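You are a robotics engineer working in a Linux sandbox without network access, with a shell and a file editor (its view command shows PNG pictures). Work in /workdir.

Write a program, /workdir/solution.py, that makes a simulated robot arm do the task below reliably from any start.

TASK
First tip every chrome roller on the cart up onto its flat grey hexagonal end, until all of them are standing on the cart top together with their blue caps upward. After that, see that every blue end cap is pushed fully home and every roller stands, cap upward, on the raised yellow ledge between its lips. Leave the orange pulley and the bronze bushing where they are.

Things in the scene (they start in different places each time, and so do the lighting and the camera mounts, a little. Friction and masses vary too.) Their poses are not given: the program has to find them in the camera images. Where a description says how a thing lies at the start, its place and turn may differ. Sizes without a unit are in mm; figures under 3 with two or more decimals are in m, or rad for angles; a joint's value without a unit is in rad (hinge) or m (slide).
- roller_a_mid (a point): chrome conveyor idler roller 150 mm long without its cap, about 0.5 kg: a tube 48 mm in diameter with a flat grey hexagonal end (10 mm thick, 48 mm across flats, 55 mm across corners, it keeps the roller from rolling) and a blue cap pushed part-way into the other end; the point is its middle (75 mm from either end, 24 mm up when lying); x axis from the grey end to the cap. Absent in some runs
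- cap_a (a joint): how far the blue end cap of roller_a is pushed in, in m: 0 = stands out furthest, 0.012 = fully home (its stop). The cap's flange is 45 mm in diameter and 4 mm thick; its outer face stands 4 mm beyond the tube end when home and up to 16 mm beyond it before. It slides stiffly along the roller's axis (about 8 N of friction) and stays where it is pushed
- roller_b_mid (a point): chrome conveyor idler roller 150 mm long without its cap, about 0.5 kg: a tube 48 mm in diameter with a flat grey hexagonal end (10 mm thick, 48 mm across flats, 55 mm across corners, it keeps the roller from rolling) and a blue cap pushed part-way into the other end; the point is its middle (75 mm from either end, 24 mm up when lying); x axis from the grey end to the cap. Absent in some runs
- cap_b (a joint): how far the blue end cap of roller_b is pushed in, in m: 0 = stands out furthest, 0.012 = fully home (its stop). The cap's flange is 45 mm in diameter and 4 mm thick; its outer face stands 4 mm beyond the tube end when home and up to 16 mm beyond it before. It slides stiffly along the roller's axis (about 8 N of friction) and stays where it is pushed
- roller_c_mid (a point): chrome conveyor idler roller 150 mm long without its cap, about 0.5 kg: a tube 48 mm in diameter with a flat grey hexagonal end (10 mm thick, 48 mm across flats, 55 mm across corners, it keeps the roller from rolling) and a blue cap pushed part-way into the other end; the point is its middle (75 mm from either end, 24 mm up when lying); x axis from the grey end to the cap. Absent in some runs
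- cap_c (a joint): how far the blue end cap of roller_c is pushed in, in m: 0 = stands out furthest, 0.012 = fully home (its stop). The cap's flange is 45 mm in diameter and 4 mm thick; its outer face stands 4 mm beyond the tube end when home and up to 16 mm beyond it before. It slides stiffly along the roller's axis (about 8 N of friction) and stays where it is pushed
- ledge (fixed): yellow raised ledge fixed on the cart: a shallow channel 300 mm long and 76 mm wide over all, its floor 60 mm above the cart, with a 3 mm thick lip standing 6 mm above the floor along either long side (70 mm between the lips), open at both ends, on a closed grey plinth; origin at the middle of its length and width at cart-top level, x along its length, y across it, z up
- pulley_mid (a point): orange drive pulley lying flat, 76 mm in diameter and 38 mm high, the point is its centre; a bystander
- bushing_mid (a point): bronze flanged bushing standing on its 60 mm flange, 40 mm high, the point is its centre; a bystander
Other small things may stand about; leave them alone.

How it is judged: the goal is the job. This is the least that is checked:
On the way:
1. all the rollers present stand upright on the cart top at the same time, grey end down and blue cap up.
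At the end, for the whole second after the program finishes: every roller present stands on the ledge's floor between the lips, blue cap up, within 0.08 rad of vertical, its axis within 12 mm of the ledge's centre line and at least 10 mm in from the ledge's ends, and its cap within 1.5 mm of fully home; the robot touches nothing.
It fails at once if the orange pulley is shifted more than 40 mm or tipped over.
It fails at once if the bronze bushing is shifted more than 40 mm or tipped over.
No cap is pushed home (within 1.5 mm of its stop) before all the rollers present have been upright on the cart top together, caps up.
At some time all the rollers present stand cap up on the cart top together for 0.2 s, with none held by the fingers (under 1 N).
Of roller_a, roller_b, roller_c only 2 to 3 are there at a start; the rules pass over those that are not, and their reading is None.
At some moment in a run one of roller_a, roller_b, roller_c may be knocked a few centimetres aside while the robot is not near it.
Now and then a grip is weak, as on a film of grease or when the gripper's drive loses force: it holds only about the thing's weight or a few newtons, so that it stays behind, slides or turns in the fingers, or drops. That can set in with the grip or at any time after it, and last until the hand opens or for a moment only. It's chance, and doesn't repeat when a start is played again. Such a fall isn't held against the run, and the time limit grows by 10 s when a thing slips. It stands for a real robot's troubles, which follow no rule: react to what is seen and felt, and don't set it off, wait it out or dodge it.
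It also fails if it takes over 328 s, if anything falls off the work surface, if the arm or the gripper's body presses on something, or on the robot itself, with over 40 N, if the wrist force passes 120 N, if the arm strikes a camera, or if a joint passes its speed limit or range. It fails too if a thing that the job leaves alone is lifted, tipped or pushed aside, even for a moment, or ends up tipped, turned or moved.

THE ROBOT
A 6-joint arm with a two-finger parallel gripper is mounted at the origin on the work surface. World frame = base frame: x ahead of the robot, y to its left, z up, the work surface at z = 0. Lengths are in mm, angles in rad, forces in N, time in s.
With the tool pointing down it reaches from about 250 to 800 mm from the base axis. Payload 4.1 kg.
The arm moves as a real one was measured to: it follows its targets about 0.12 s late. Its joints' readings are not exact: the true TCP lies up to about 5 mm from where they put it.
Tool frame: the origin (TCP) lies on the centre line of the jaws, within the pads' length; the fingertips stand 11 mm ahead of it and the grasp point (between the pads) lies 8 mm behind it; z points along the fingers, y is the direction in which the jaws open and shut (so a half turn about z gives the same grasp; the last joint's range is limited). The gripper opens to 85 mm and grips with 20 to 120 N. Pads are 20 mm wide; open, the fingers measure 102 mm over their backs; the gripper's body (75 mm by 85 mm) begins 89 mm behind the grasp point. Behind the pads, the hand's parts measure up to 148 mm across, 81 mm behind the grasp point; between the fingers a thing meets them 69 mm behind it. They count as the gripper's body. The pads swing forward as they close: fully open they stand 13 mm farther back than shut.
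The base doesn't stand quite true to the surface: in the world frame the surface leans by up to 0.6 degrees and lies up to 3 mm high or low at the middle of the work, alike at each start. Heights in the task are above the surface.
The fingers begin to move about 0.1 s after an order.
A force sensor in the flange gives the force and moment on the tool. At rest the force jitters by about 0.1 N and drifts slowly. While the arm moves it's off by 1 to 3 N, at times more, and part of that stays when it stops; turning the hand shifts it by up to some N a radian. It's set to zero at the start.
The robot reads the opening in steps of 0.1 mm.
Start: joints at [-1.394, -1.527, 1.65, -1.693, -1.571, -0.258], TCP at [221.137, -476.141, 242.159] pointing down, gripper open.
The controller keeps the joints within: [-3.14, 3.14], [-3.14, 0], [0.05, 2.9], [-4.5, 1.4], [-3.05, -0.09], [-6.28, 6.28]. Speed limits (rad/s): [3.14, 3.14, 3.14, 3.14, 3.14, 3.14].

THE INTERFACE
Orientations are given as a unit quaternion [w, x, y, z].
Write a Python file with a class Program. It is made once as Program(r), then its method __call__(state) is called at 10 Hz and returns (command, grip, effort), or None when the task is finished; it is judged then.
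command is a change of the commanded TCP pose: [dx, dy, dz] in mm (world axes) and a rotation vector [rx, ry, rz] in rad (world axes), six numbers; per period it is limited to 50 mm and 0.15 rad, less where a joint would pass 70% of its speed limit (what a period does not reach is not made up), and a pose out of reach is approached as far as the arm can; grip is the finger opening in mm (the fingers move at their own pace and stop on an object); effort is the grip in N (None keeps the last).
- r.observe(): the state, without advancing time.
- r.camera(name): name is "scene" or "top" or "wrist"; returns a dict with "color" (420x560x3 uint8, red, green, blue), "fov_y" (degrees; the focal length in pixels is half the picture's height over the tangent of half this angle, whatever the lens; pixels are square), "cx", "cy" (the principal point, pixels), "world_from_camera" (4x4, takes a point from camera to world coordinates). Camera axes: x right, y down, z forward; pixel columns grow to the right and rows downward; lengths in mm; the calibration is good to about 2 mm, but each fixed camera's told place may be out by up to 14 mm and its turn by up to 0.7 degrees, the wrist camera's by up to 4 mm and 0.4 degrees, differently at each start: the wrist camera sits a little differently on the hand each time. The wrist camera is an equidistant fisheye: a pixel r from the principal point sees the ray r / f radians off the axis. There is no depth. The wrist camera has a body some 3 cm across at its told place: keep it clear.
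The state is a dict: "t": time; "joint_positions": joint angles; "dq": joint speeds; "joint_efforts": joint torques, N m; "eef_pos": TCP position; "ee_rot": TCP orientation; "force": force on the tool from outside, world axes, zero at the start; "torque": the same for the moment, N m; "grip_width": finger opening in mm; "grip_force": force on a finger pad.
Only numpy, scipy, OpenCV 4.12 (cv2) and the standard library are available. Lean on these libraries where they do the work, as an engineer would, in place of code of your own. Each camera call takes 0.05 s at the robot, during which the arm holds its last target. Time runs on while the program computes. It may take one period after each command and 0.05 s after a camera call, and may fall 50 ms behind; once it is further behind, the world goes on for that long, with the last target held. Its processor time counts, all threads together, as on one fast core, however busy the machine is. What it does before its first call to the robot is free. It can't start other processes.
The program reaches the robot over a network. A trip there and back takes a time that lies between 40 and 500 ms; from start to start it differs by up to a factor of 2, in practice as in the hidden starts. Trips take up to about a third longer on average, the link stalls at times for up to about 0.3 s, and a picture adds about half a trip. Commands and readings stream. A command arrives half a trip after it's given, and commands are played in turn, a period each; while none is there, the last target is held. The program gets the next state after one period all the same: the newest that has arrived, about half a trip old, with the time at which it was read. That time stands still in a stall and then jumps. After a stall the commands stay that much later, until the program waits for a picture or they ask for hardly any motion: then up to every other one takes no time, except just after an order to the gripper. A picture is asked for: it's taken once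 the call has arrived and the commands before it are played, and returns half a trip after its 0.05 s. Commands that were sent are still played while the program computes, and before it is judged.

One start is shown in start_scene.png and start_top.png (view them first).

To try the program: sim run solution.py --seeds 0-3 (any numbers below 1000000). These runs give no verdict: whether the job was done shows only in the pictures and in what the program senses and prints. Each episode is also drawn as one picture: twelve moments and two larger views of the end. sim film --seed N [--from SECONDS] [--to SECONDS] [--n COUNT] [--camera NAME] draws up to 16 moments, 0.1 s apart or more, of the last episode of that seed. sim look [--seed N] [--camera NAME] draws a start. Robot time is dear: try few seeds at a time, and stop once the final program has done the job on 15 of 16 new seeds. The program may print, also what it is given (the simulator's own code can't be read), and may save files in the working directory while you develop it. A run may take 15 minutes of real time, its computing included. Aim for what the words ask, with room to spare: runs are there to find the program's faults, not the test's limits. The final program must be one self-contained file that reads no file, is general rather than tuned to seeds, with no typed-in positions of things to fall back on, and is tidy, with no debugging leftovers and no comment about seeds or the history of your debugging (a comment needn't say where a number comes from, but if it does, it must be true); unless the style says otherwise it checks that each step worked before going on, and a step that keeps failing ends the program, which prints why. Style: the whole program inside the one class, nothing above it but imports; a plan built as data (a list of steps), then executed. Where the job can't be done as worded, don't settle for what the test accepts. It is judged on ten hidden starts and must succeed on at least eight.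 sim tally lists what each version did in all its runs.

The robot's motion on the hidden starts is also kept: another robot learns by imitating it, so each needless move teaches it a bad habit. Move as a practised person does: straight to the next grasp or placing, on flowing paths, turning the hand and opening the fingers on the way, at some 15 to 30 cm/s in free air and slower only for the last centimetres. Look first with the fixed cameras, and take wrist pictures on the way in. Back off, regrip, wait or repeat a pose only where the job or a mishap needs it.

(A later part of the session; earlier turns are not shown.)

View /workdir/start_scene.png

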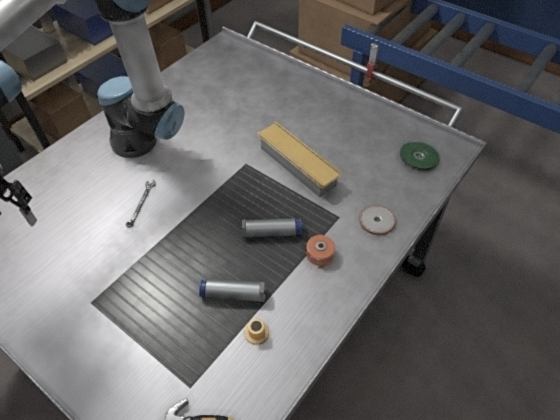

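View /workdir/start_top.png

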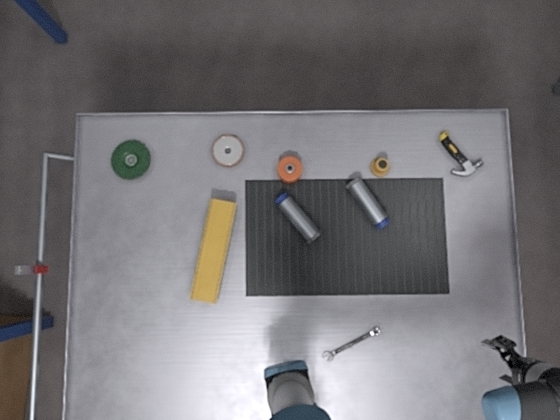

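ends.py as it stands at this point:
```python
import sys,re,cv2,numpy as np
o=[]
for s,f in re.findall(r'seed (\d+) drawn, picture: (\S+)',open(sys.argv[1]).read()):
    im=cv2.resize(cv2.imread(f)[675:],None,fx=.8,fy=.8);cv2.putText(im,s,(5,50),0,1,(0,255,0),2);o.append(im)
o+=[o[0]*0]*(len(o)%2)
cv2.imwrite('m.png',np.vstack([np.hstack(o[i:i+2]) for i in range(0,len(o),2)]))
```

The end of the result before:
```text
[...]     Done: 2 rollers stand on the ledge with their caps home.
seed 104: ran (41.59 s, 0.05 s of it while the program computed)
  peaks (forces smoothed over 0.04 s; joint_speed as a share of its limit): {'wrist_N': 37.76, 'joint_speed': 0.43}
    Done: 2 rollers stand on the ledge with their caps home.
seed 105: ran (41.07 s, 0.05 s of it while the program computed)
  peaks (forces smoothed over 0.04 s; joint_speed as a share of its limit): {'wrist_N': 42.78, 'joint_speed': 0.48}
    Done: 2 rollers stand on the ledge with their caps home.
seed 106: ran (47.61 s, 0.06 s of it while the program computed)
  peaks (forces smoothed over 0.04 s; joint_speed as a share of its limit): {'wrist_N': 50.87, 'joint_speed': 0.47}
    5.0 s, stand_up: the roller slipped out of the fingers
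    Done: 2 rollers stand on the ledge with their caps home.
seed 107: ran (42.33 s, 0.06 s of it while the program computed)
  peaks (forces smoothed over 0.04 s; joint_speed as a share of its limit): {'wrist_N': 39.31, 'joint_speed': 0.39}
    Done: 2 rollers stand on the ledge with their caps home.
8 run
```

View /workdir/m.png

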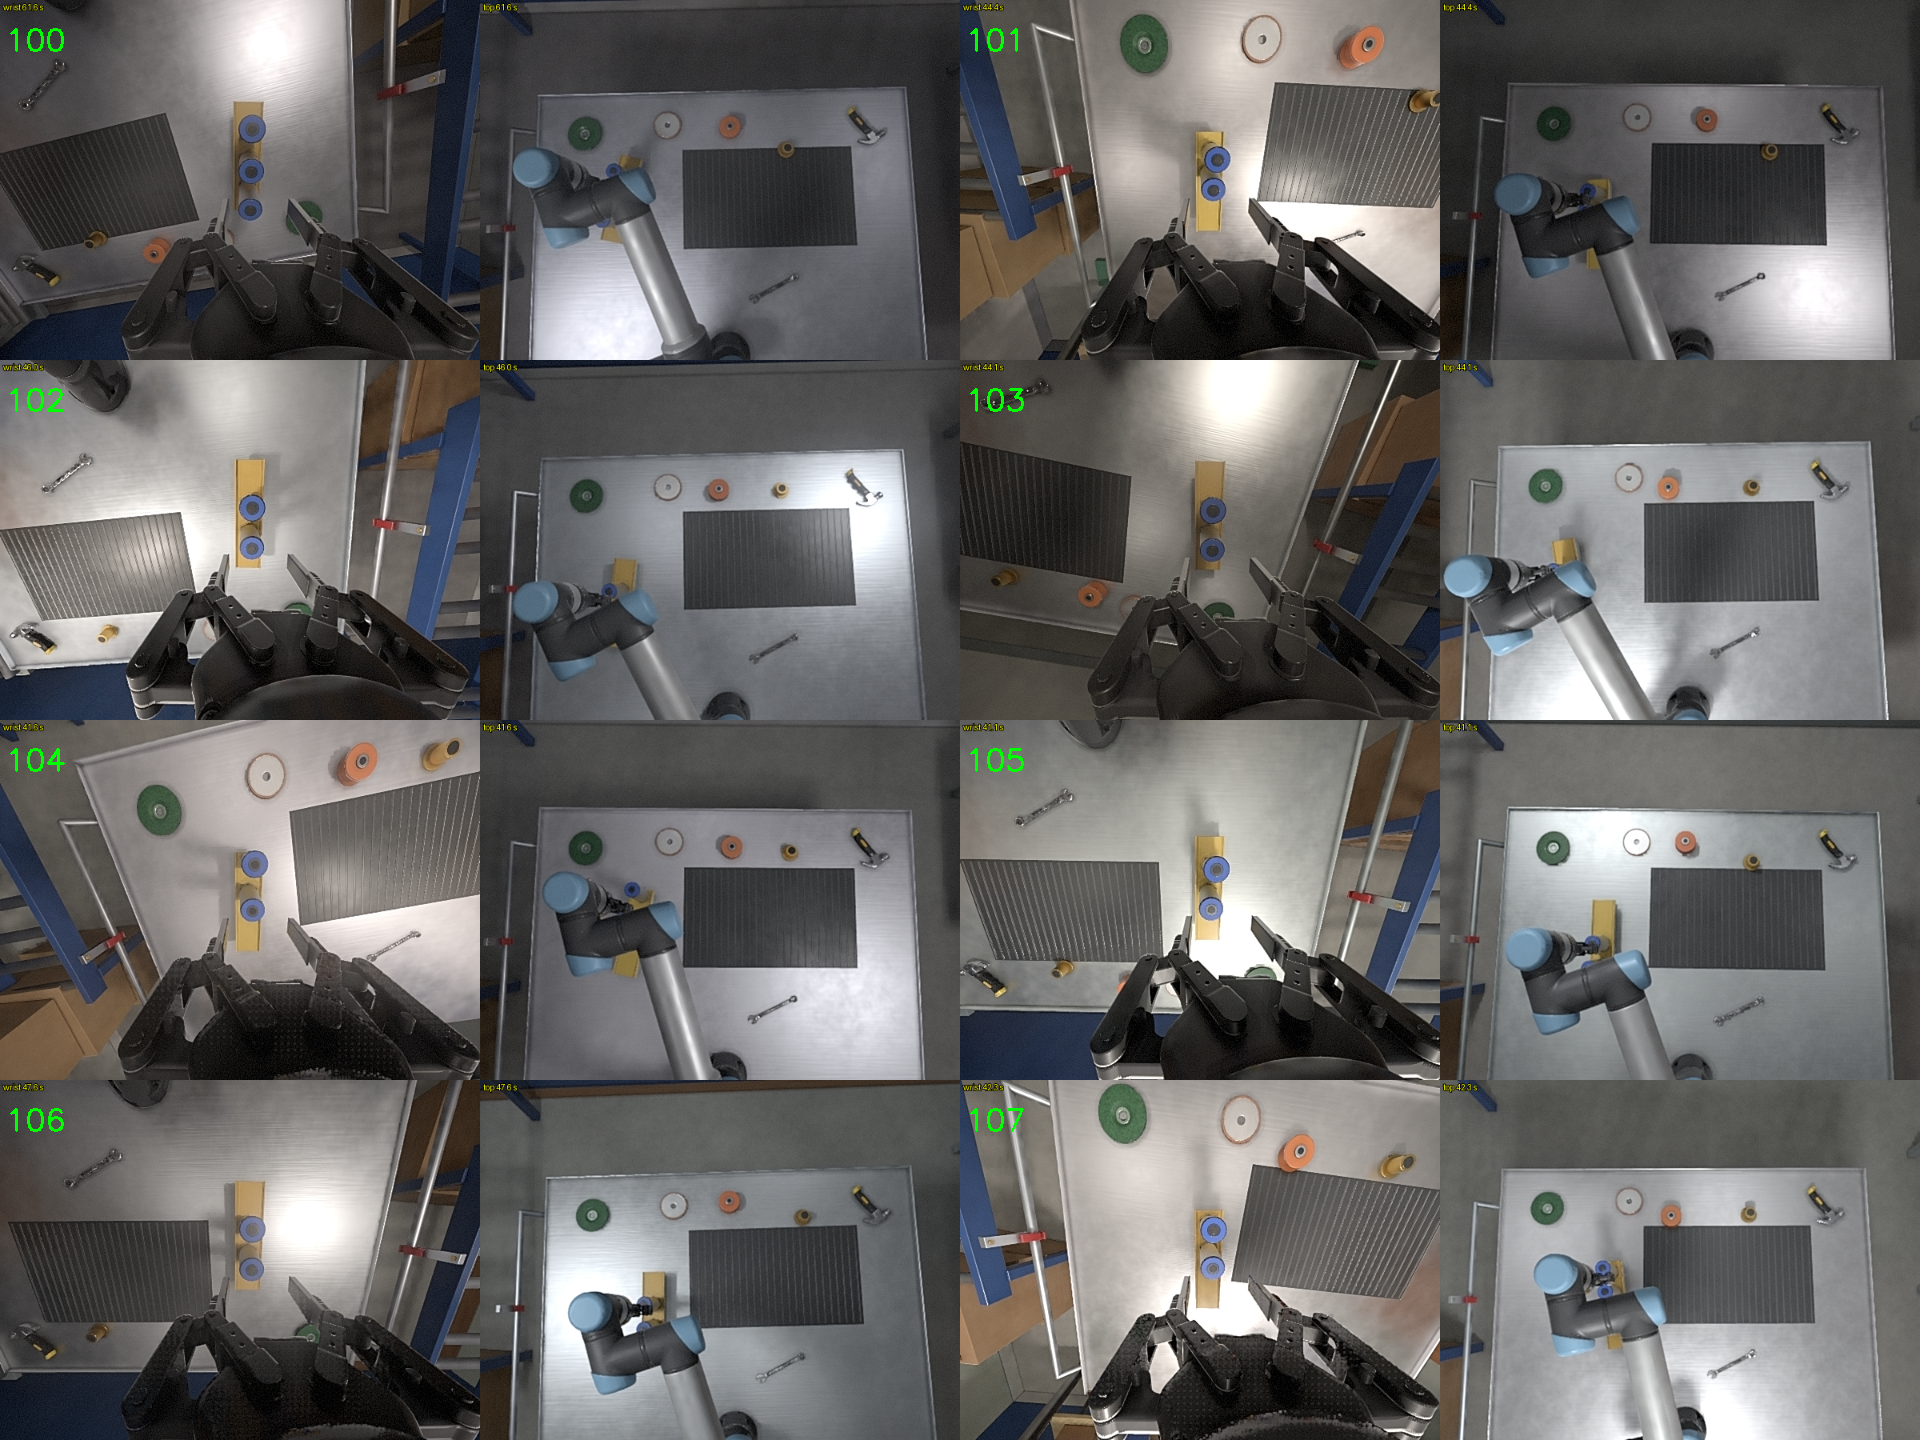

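```bash
cd /workdir; sim run solution.py --seeds 108-115 | tee v2.txt | grep -v -e printed -e drawn; python3 ends.py v2.txt; sim tally
```

View /workdir/m.png

```text
seed 108: ran (41.76 s, 0.05 s of it while the program computed)
  peaks (forces smoothed over 0.04 s; joint_speed as a share of its limit): {'wrist_N': 40.21, 'joint_speed': 0.43}
    Done: 2 rollers stand on the ledge with their caps home.
seed 109: ran (65.37 s)
  peaks (forces smoothed over 0.04 s; joint_speed as a share of its limit): {'wrist_N': 32.11, 'joint_speed': 0.46}
    Done: 3 rollers stand on the ledge with their caps home.
seed 110: ran (86.43 s, 0.07 s of it while the program computed)
  peaks (forces smoothed over 0.04 s; joint_speed as a share of its limit): {'wrist_N': 39.36, 'joint_speed': 0.49}
    62.8 s, check_shelved: a roller is not seen standing on the ledge
    Done: 3 rollers stand on the ledge with their caps home.
seed 111: ran (66.5 s, 0.07 s of it while the program computed)
  peaks (forces smoothed over 0.04 s; joint_speed as a share of its limit): {'wrist_N': 36.8, 'joint_speed': 0.47}
    26.0 s, check_standing: a roller is not seen standing where it was put
    Done: 3 rollers stand on the ledge with their caps home.
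seed 112: ran (87.14 s, 0.06 s of it while the program computed)
  peaks (forces smoothed over 0.04 s; joint_speed as a share of its limit): {'wrist_N': 38.45, 'joint_speed': 0.47}
    4.4 s, stand_up: the roller slipped out of the fingers
    63.6 s, check_shelved: a roller is not seen standing on the ledge
    Done: 3 rollers stand on the ledge with their caps home.
seed 113: ran (65.46 s, 0.06 s of it while the program computed)
  peaks (forces smoothed over 0.04 s; joint_speed as a share of its limit): {'wrist_N': 43.57, 'joint_speed': 0.47}
    Done: 3 rollers stand on the ledge with their caps home.
seed 114: ran (43.99 s)
  peaks (forces smoothed over 0.04 s; joint_speed as a share of its limit): {'wrist_N': 52.33, 'joint_speed': 0.44}
    Done: 2 rollers stand on the ledge with their caps home.
seed 115: ran (62.54 s)
  peaks (forces smoothed over 0.04 s; joint_speed as a share of its limit): {'wrist_N': 43.59, 'joint_speed': 0.46}
    Done: 3 rollers stand on the ledge with their caps home.
8 run
version 1, probe0.py: 2 runs, on seeds 0-1; peak wrist force 0 N, highest fall 0 mm, largest shift of a thing to be left alone 0 mm
version 2, dev.py: 2 runs, on seeds 0-1; peak wrist force 34 N, highest fall 0 mm, largest shift of a thing to be left alone 0 mm
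version 3, dev.py: 3 runs, on seeds 2-4; peak wrist force 0 N, highest fall 0 mm, largest shift of a thing to be left alone 0 mm
version 4, dev.py: 3 runs, on seeds 2-4; peak wrist force 44 N, highest fall 40 mm, largest shift of a thing to be left alone 0 mm
version 5, dev.py: 6 runs, on seeds 2-3,5-8; peak wrist force 67 N, highest fall 42 mm, largest shift of a thing to be left alone 0 mm
version 6, dev.py: 6 runs, on seeds 8-13; peak wrist force 45 N, highest fall 31 mm, largest shift of a thing to be left alone 0 mm
version 7, dev.py: 5 runs, on seeds 9,13-16; peak wrist force 44 N, highest fall 32 mm, largest shift of a thing to be left alone 0 mm
version 8, deva.py: 2 runs, on seeds 17-18; peak wrist force 71 N, highest fall 89 mm, largest shift of a thing to be left alone 0 mm
version 9, devb.py: 1 runs, on seeds 19; peak wrist force 36 N, highest fall 31 mm, largest shift of a thing to be left alone 0 mm
version 10, deva.py: 1 runs, on seeds 20; peak wrist force 46 N, highest fall 101 mm, largest shift of a thing to be left alone 0 mm
version 11, devc.py: 1 runs, on seeds 21; peak wrist force 33 N, highest fall 0 mm, largest shift of a thing to be left alone 0 mm
version 12, solution.py as it stands: 16 runs, on seeds 100-115; peak wrist force 52 N, highest fall 42 mm, largest shift of a thing to be left alone 0 mm
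```

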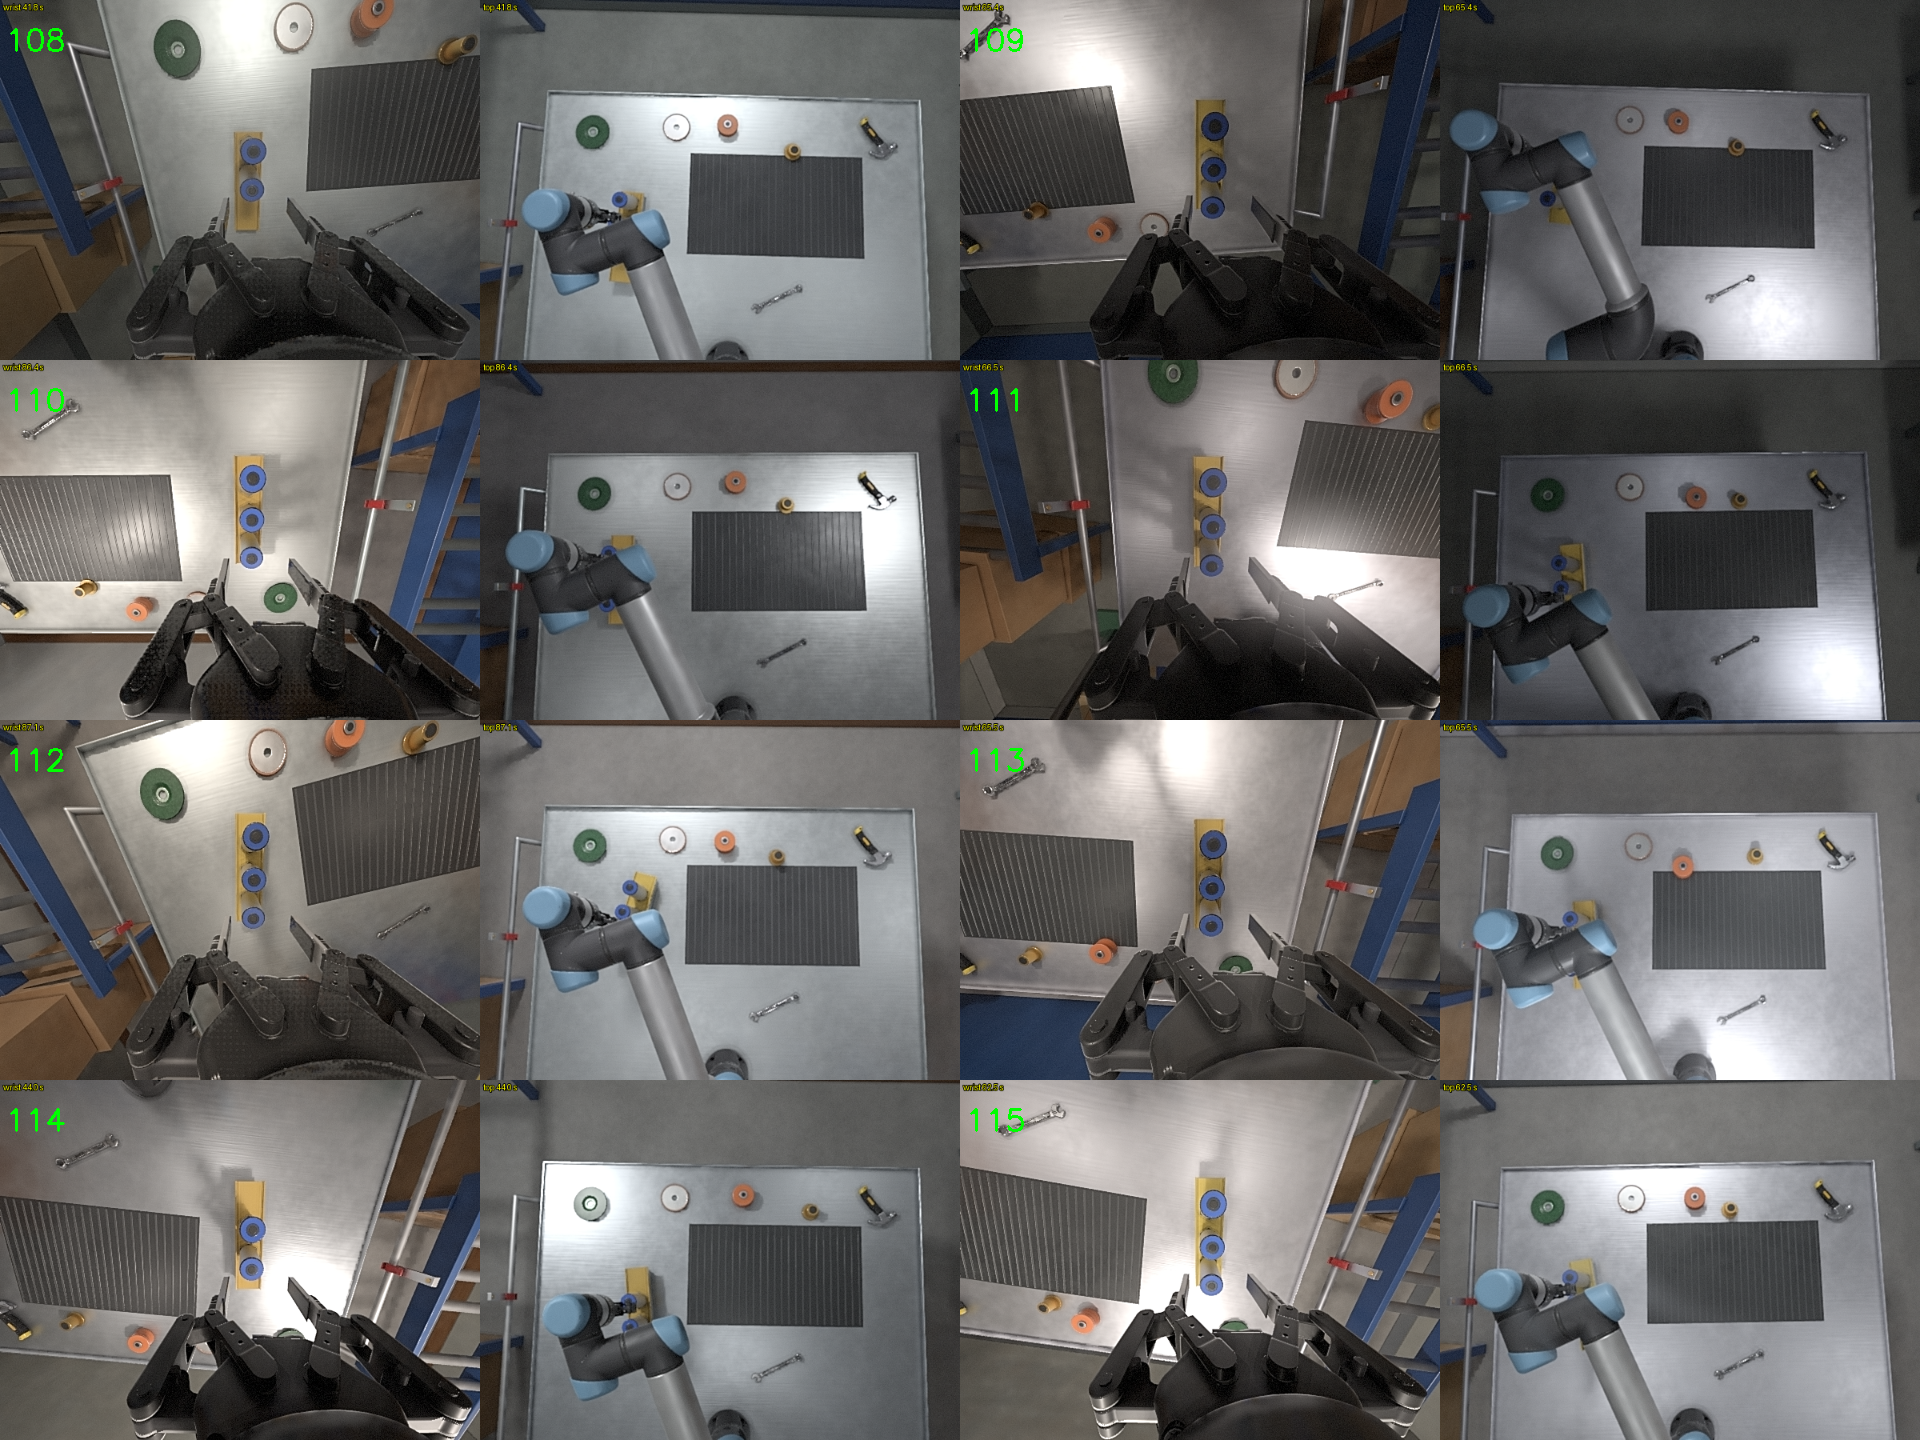

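```bash
cd /workdir; i=0; for a in "110 --from 34 --to 56" "112 --from 35 --to 57" "111 --from 9 --to 28"; do i=$((i+1)); cp $(sim film --seed $a --n 16 --camera scene | awk '{print $NF}') c$i.png; done; python3 -c "
import cv2,numpy as np
cv2.imwrite('m.png',np.vstack([cv2.imread(f'c{i}.png') for i in (1,2)]))"; grep -n -i -e seed -e 'open(' -e pickle -e debug solution.py
```

View /workdir/m.png

View /workdir/c3.png

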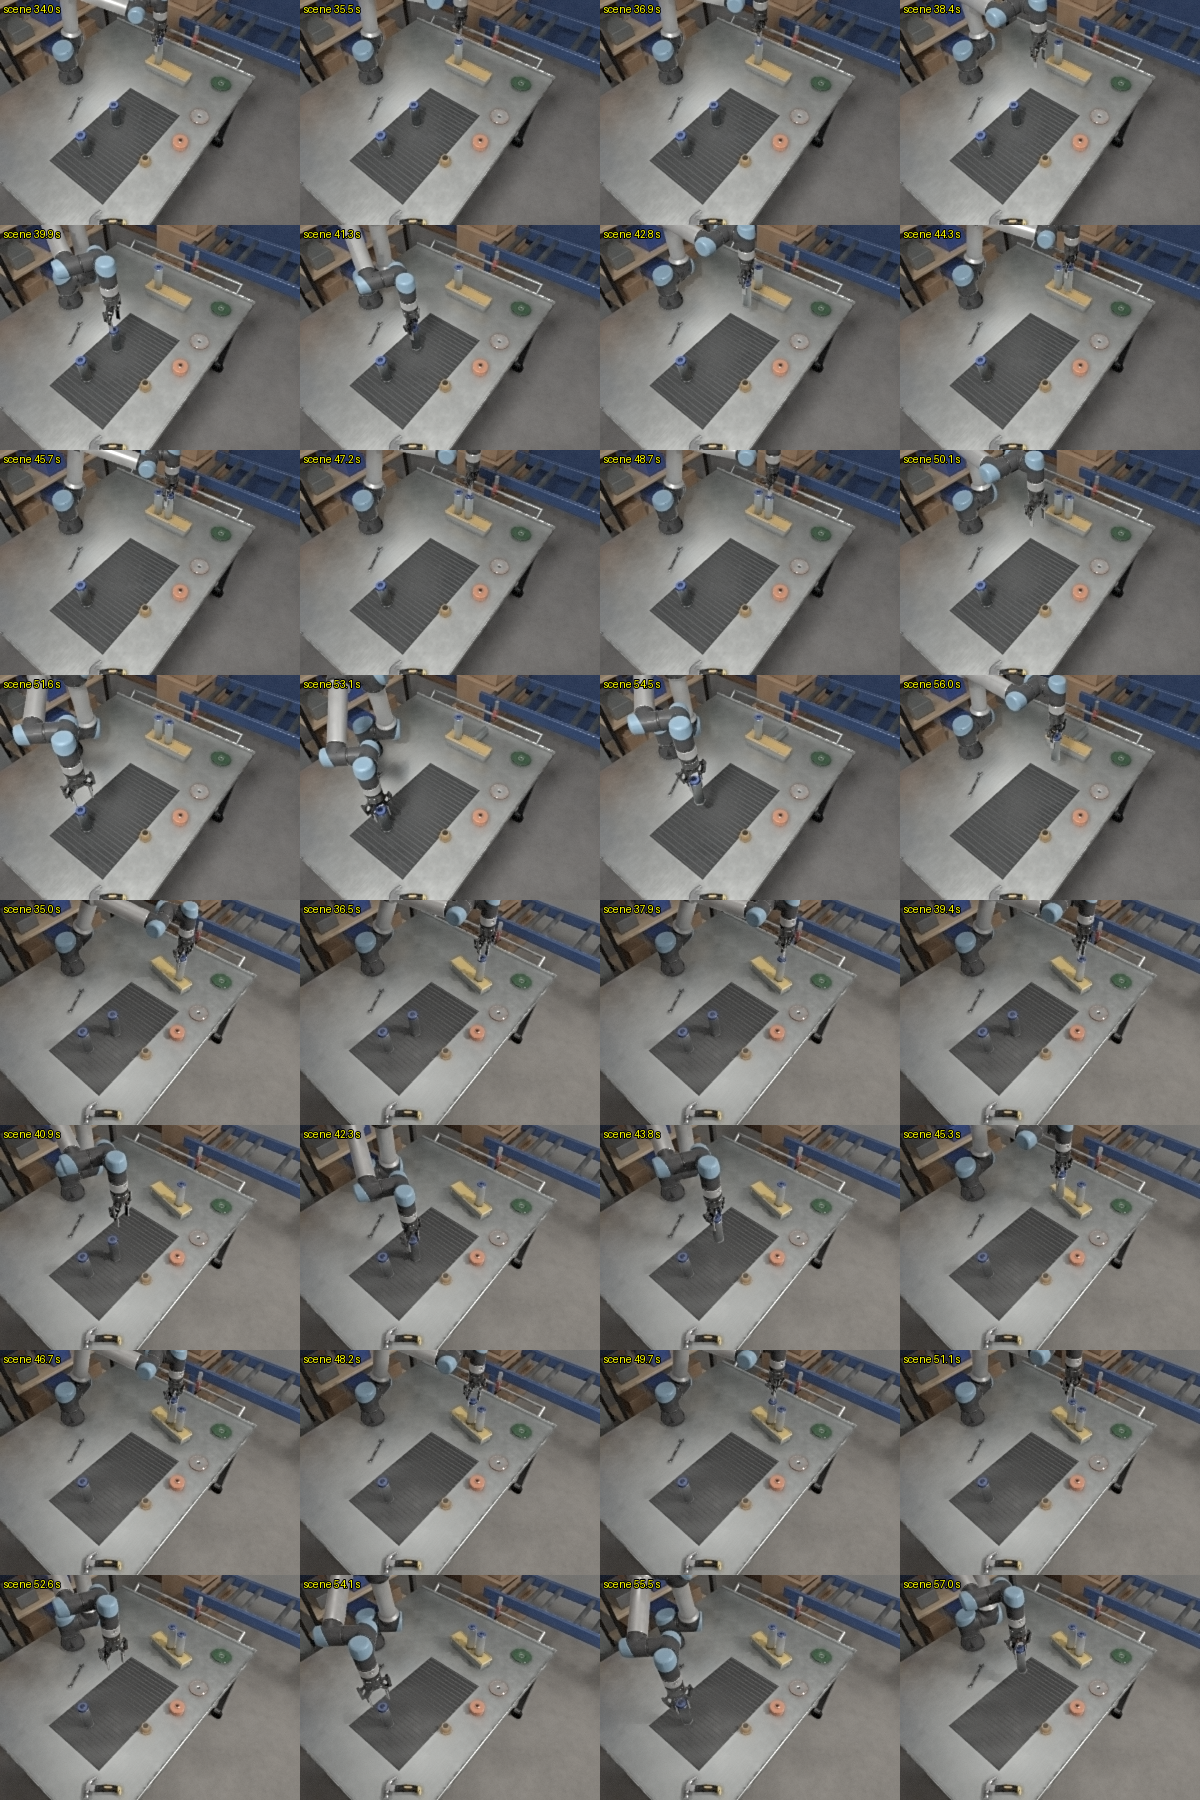

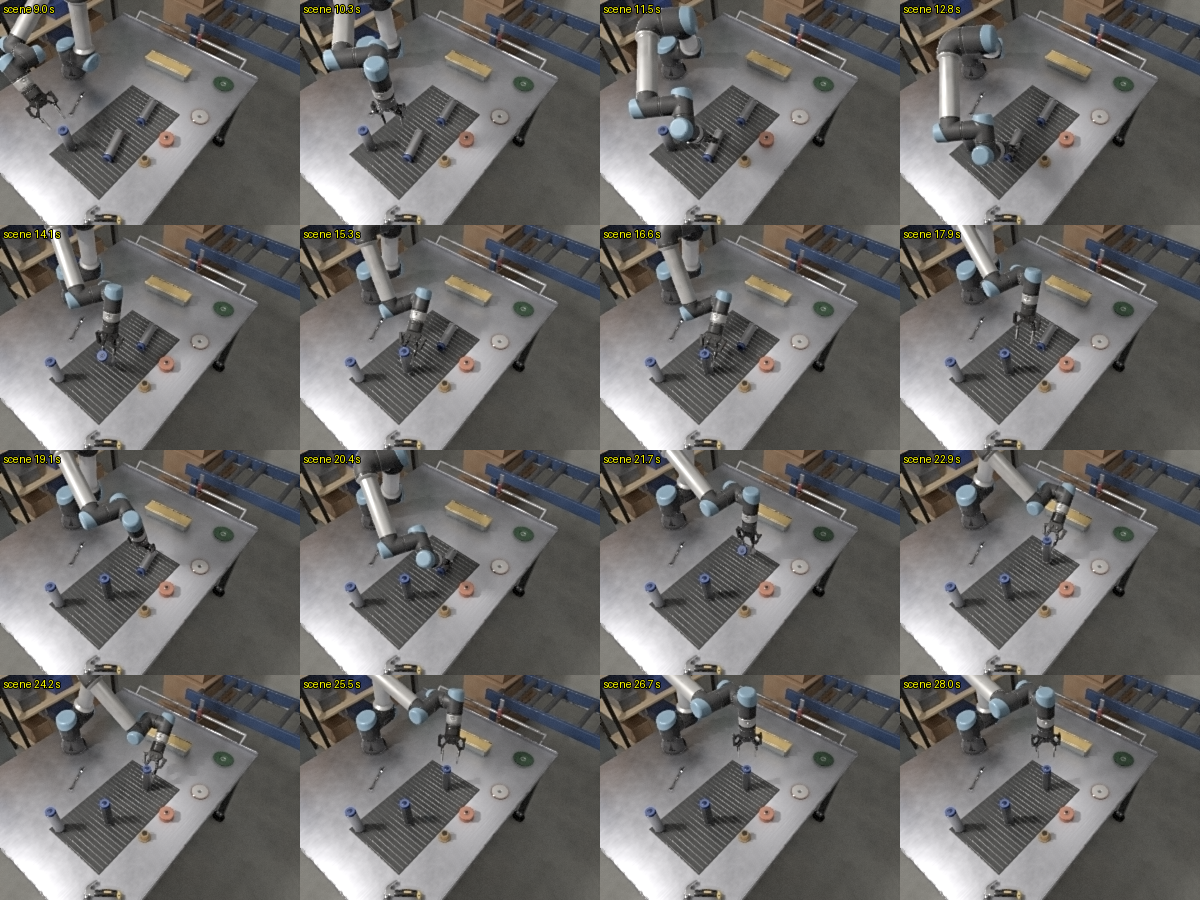

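```bash
cd /workdir; i=0; for a in "112 --from 56.8 --to 61.3" "111 --from 11.2 --to 14.2"; do i=$((i+1)); cp $(sim film --seed $a --n 16 --camera top | awk '{print $NF}') c$i.png; done
```

View /workdir/c1.png

View /workdir/c2.png

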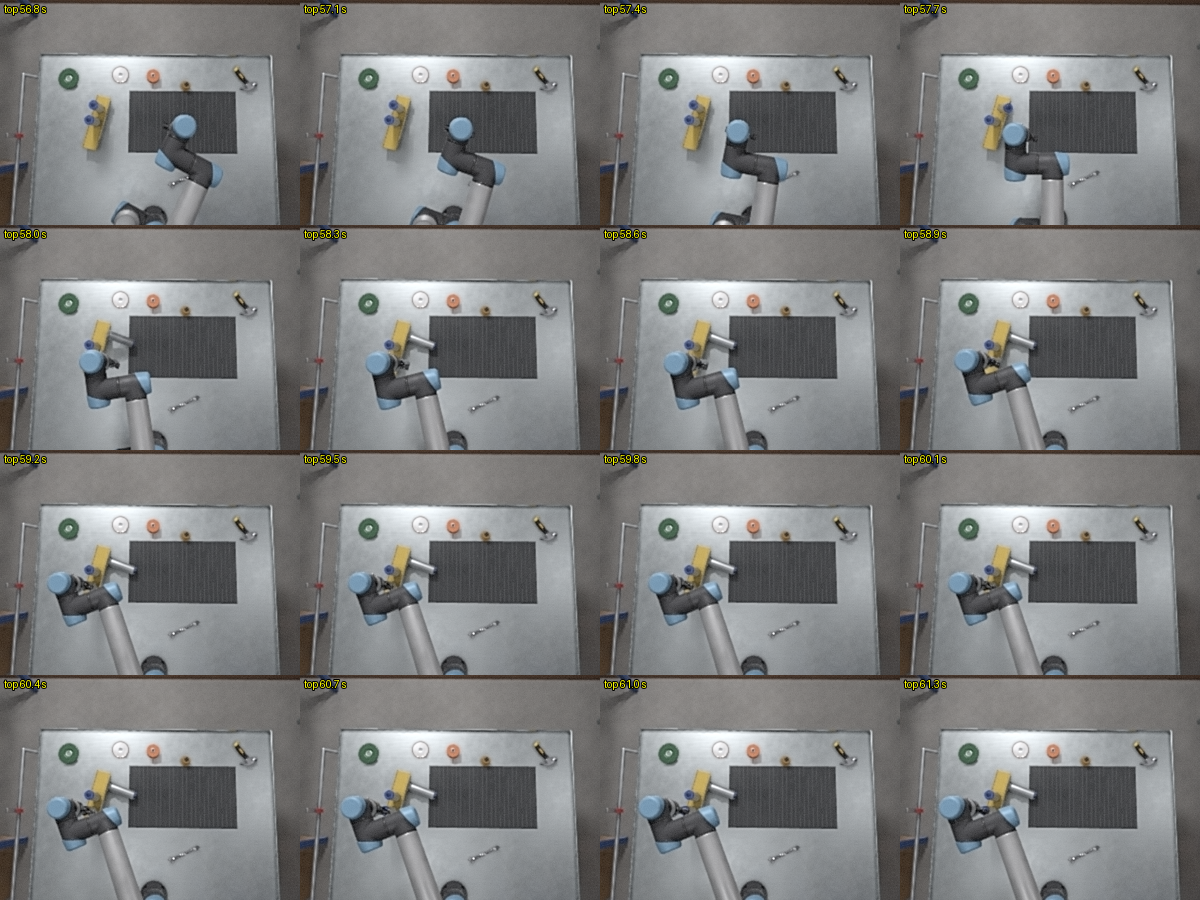

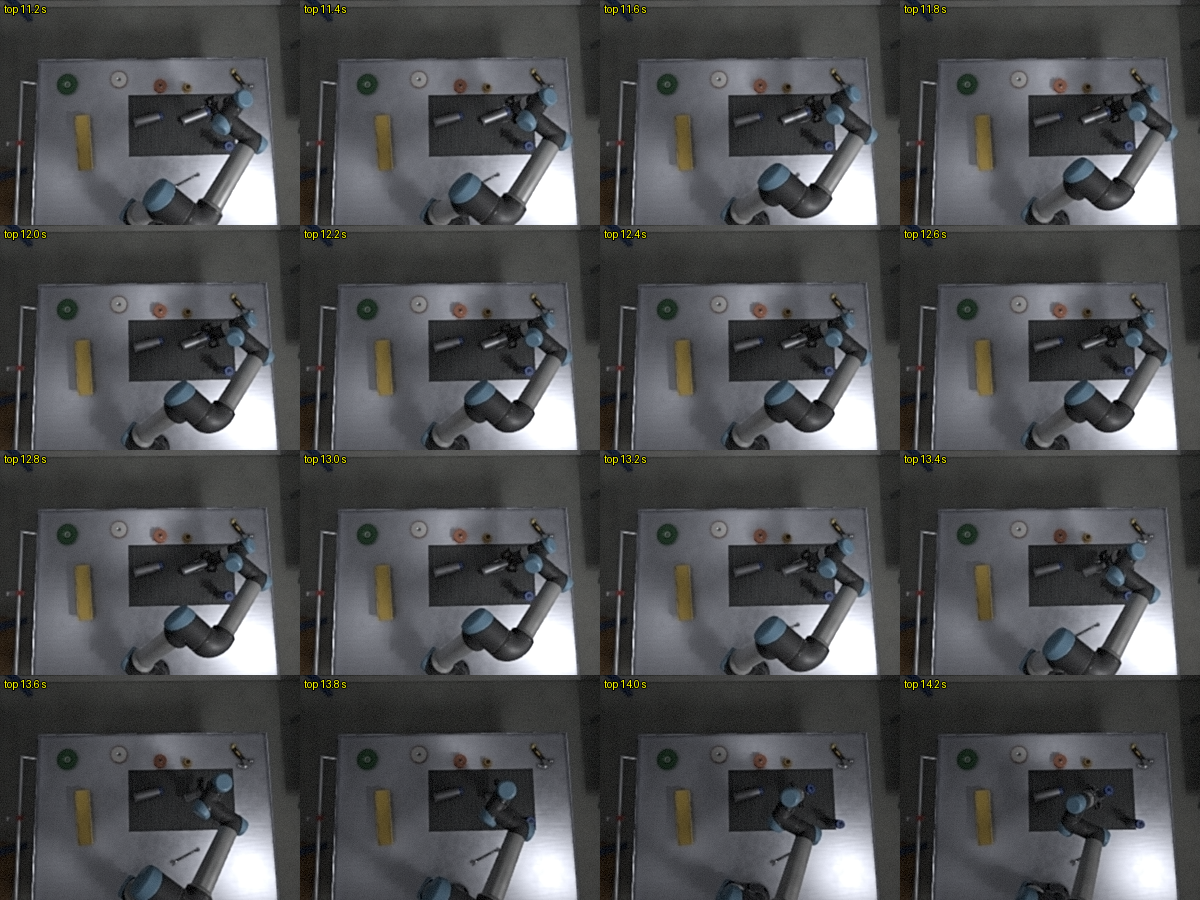

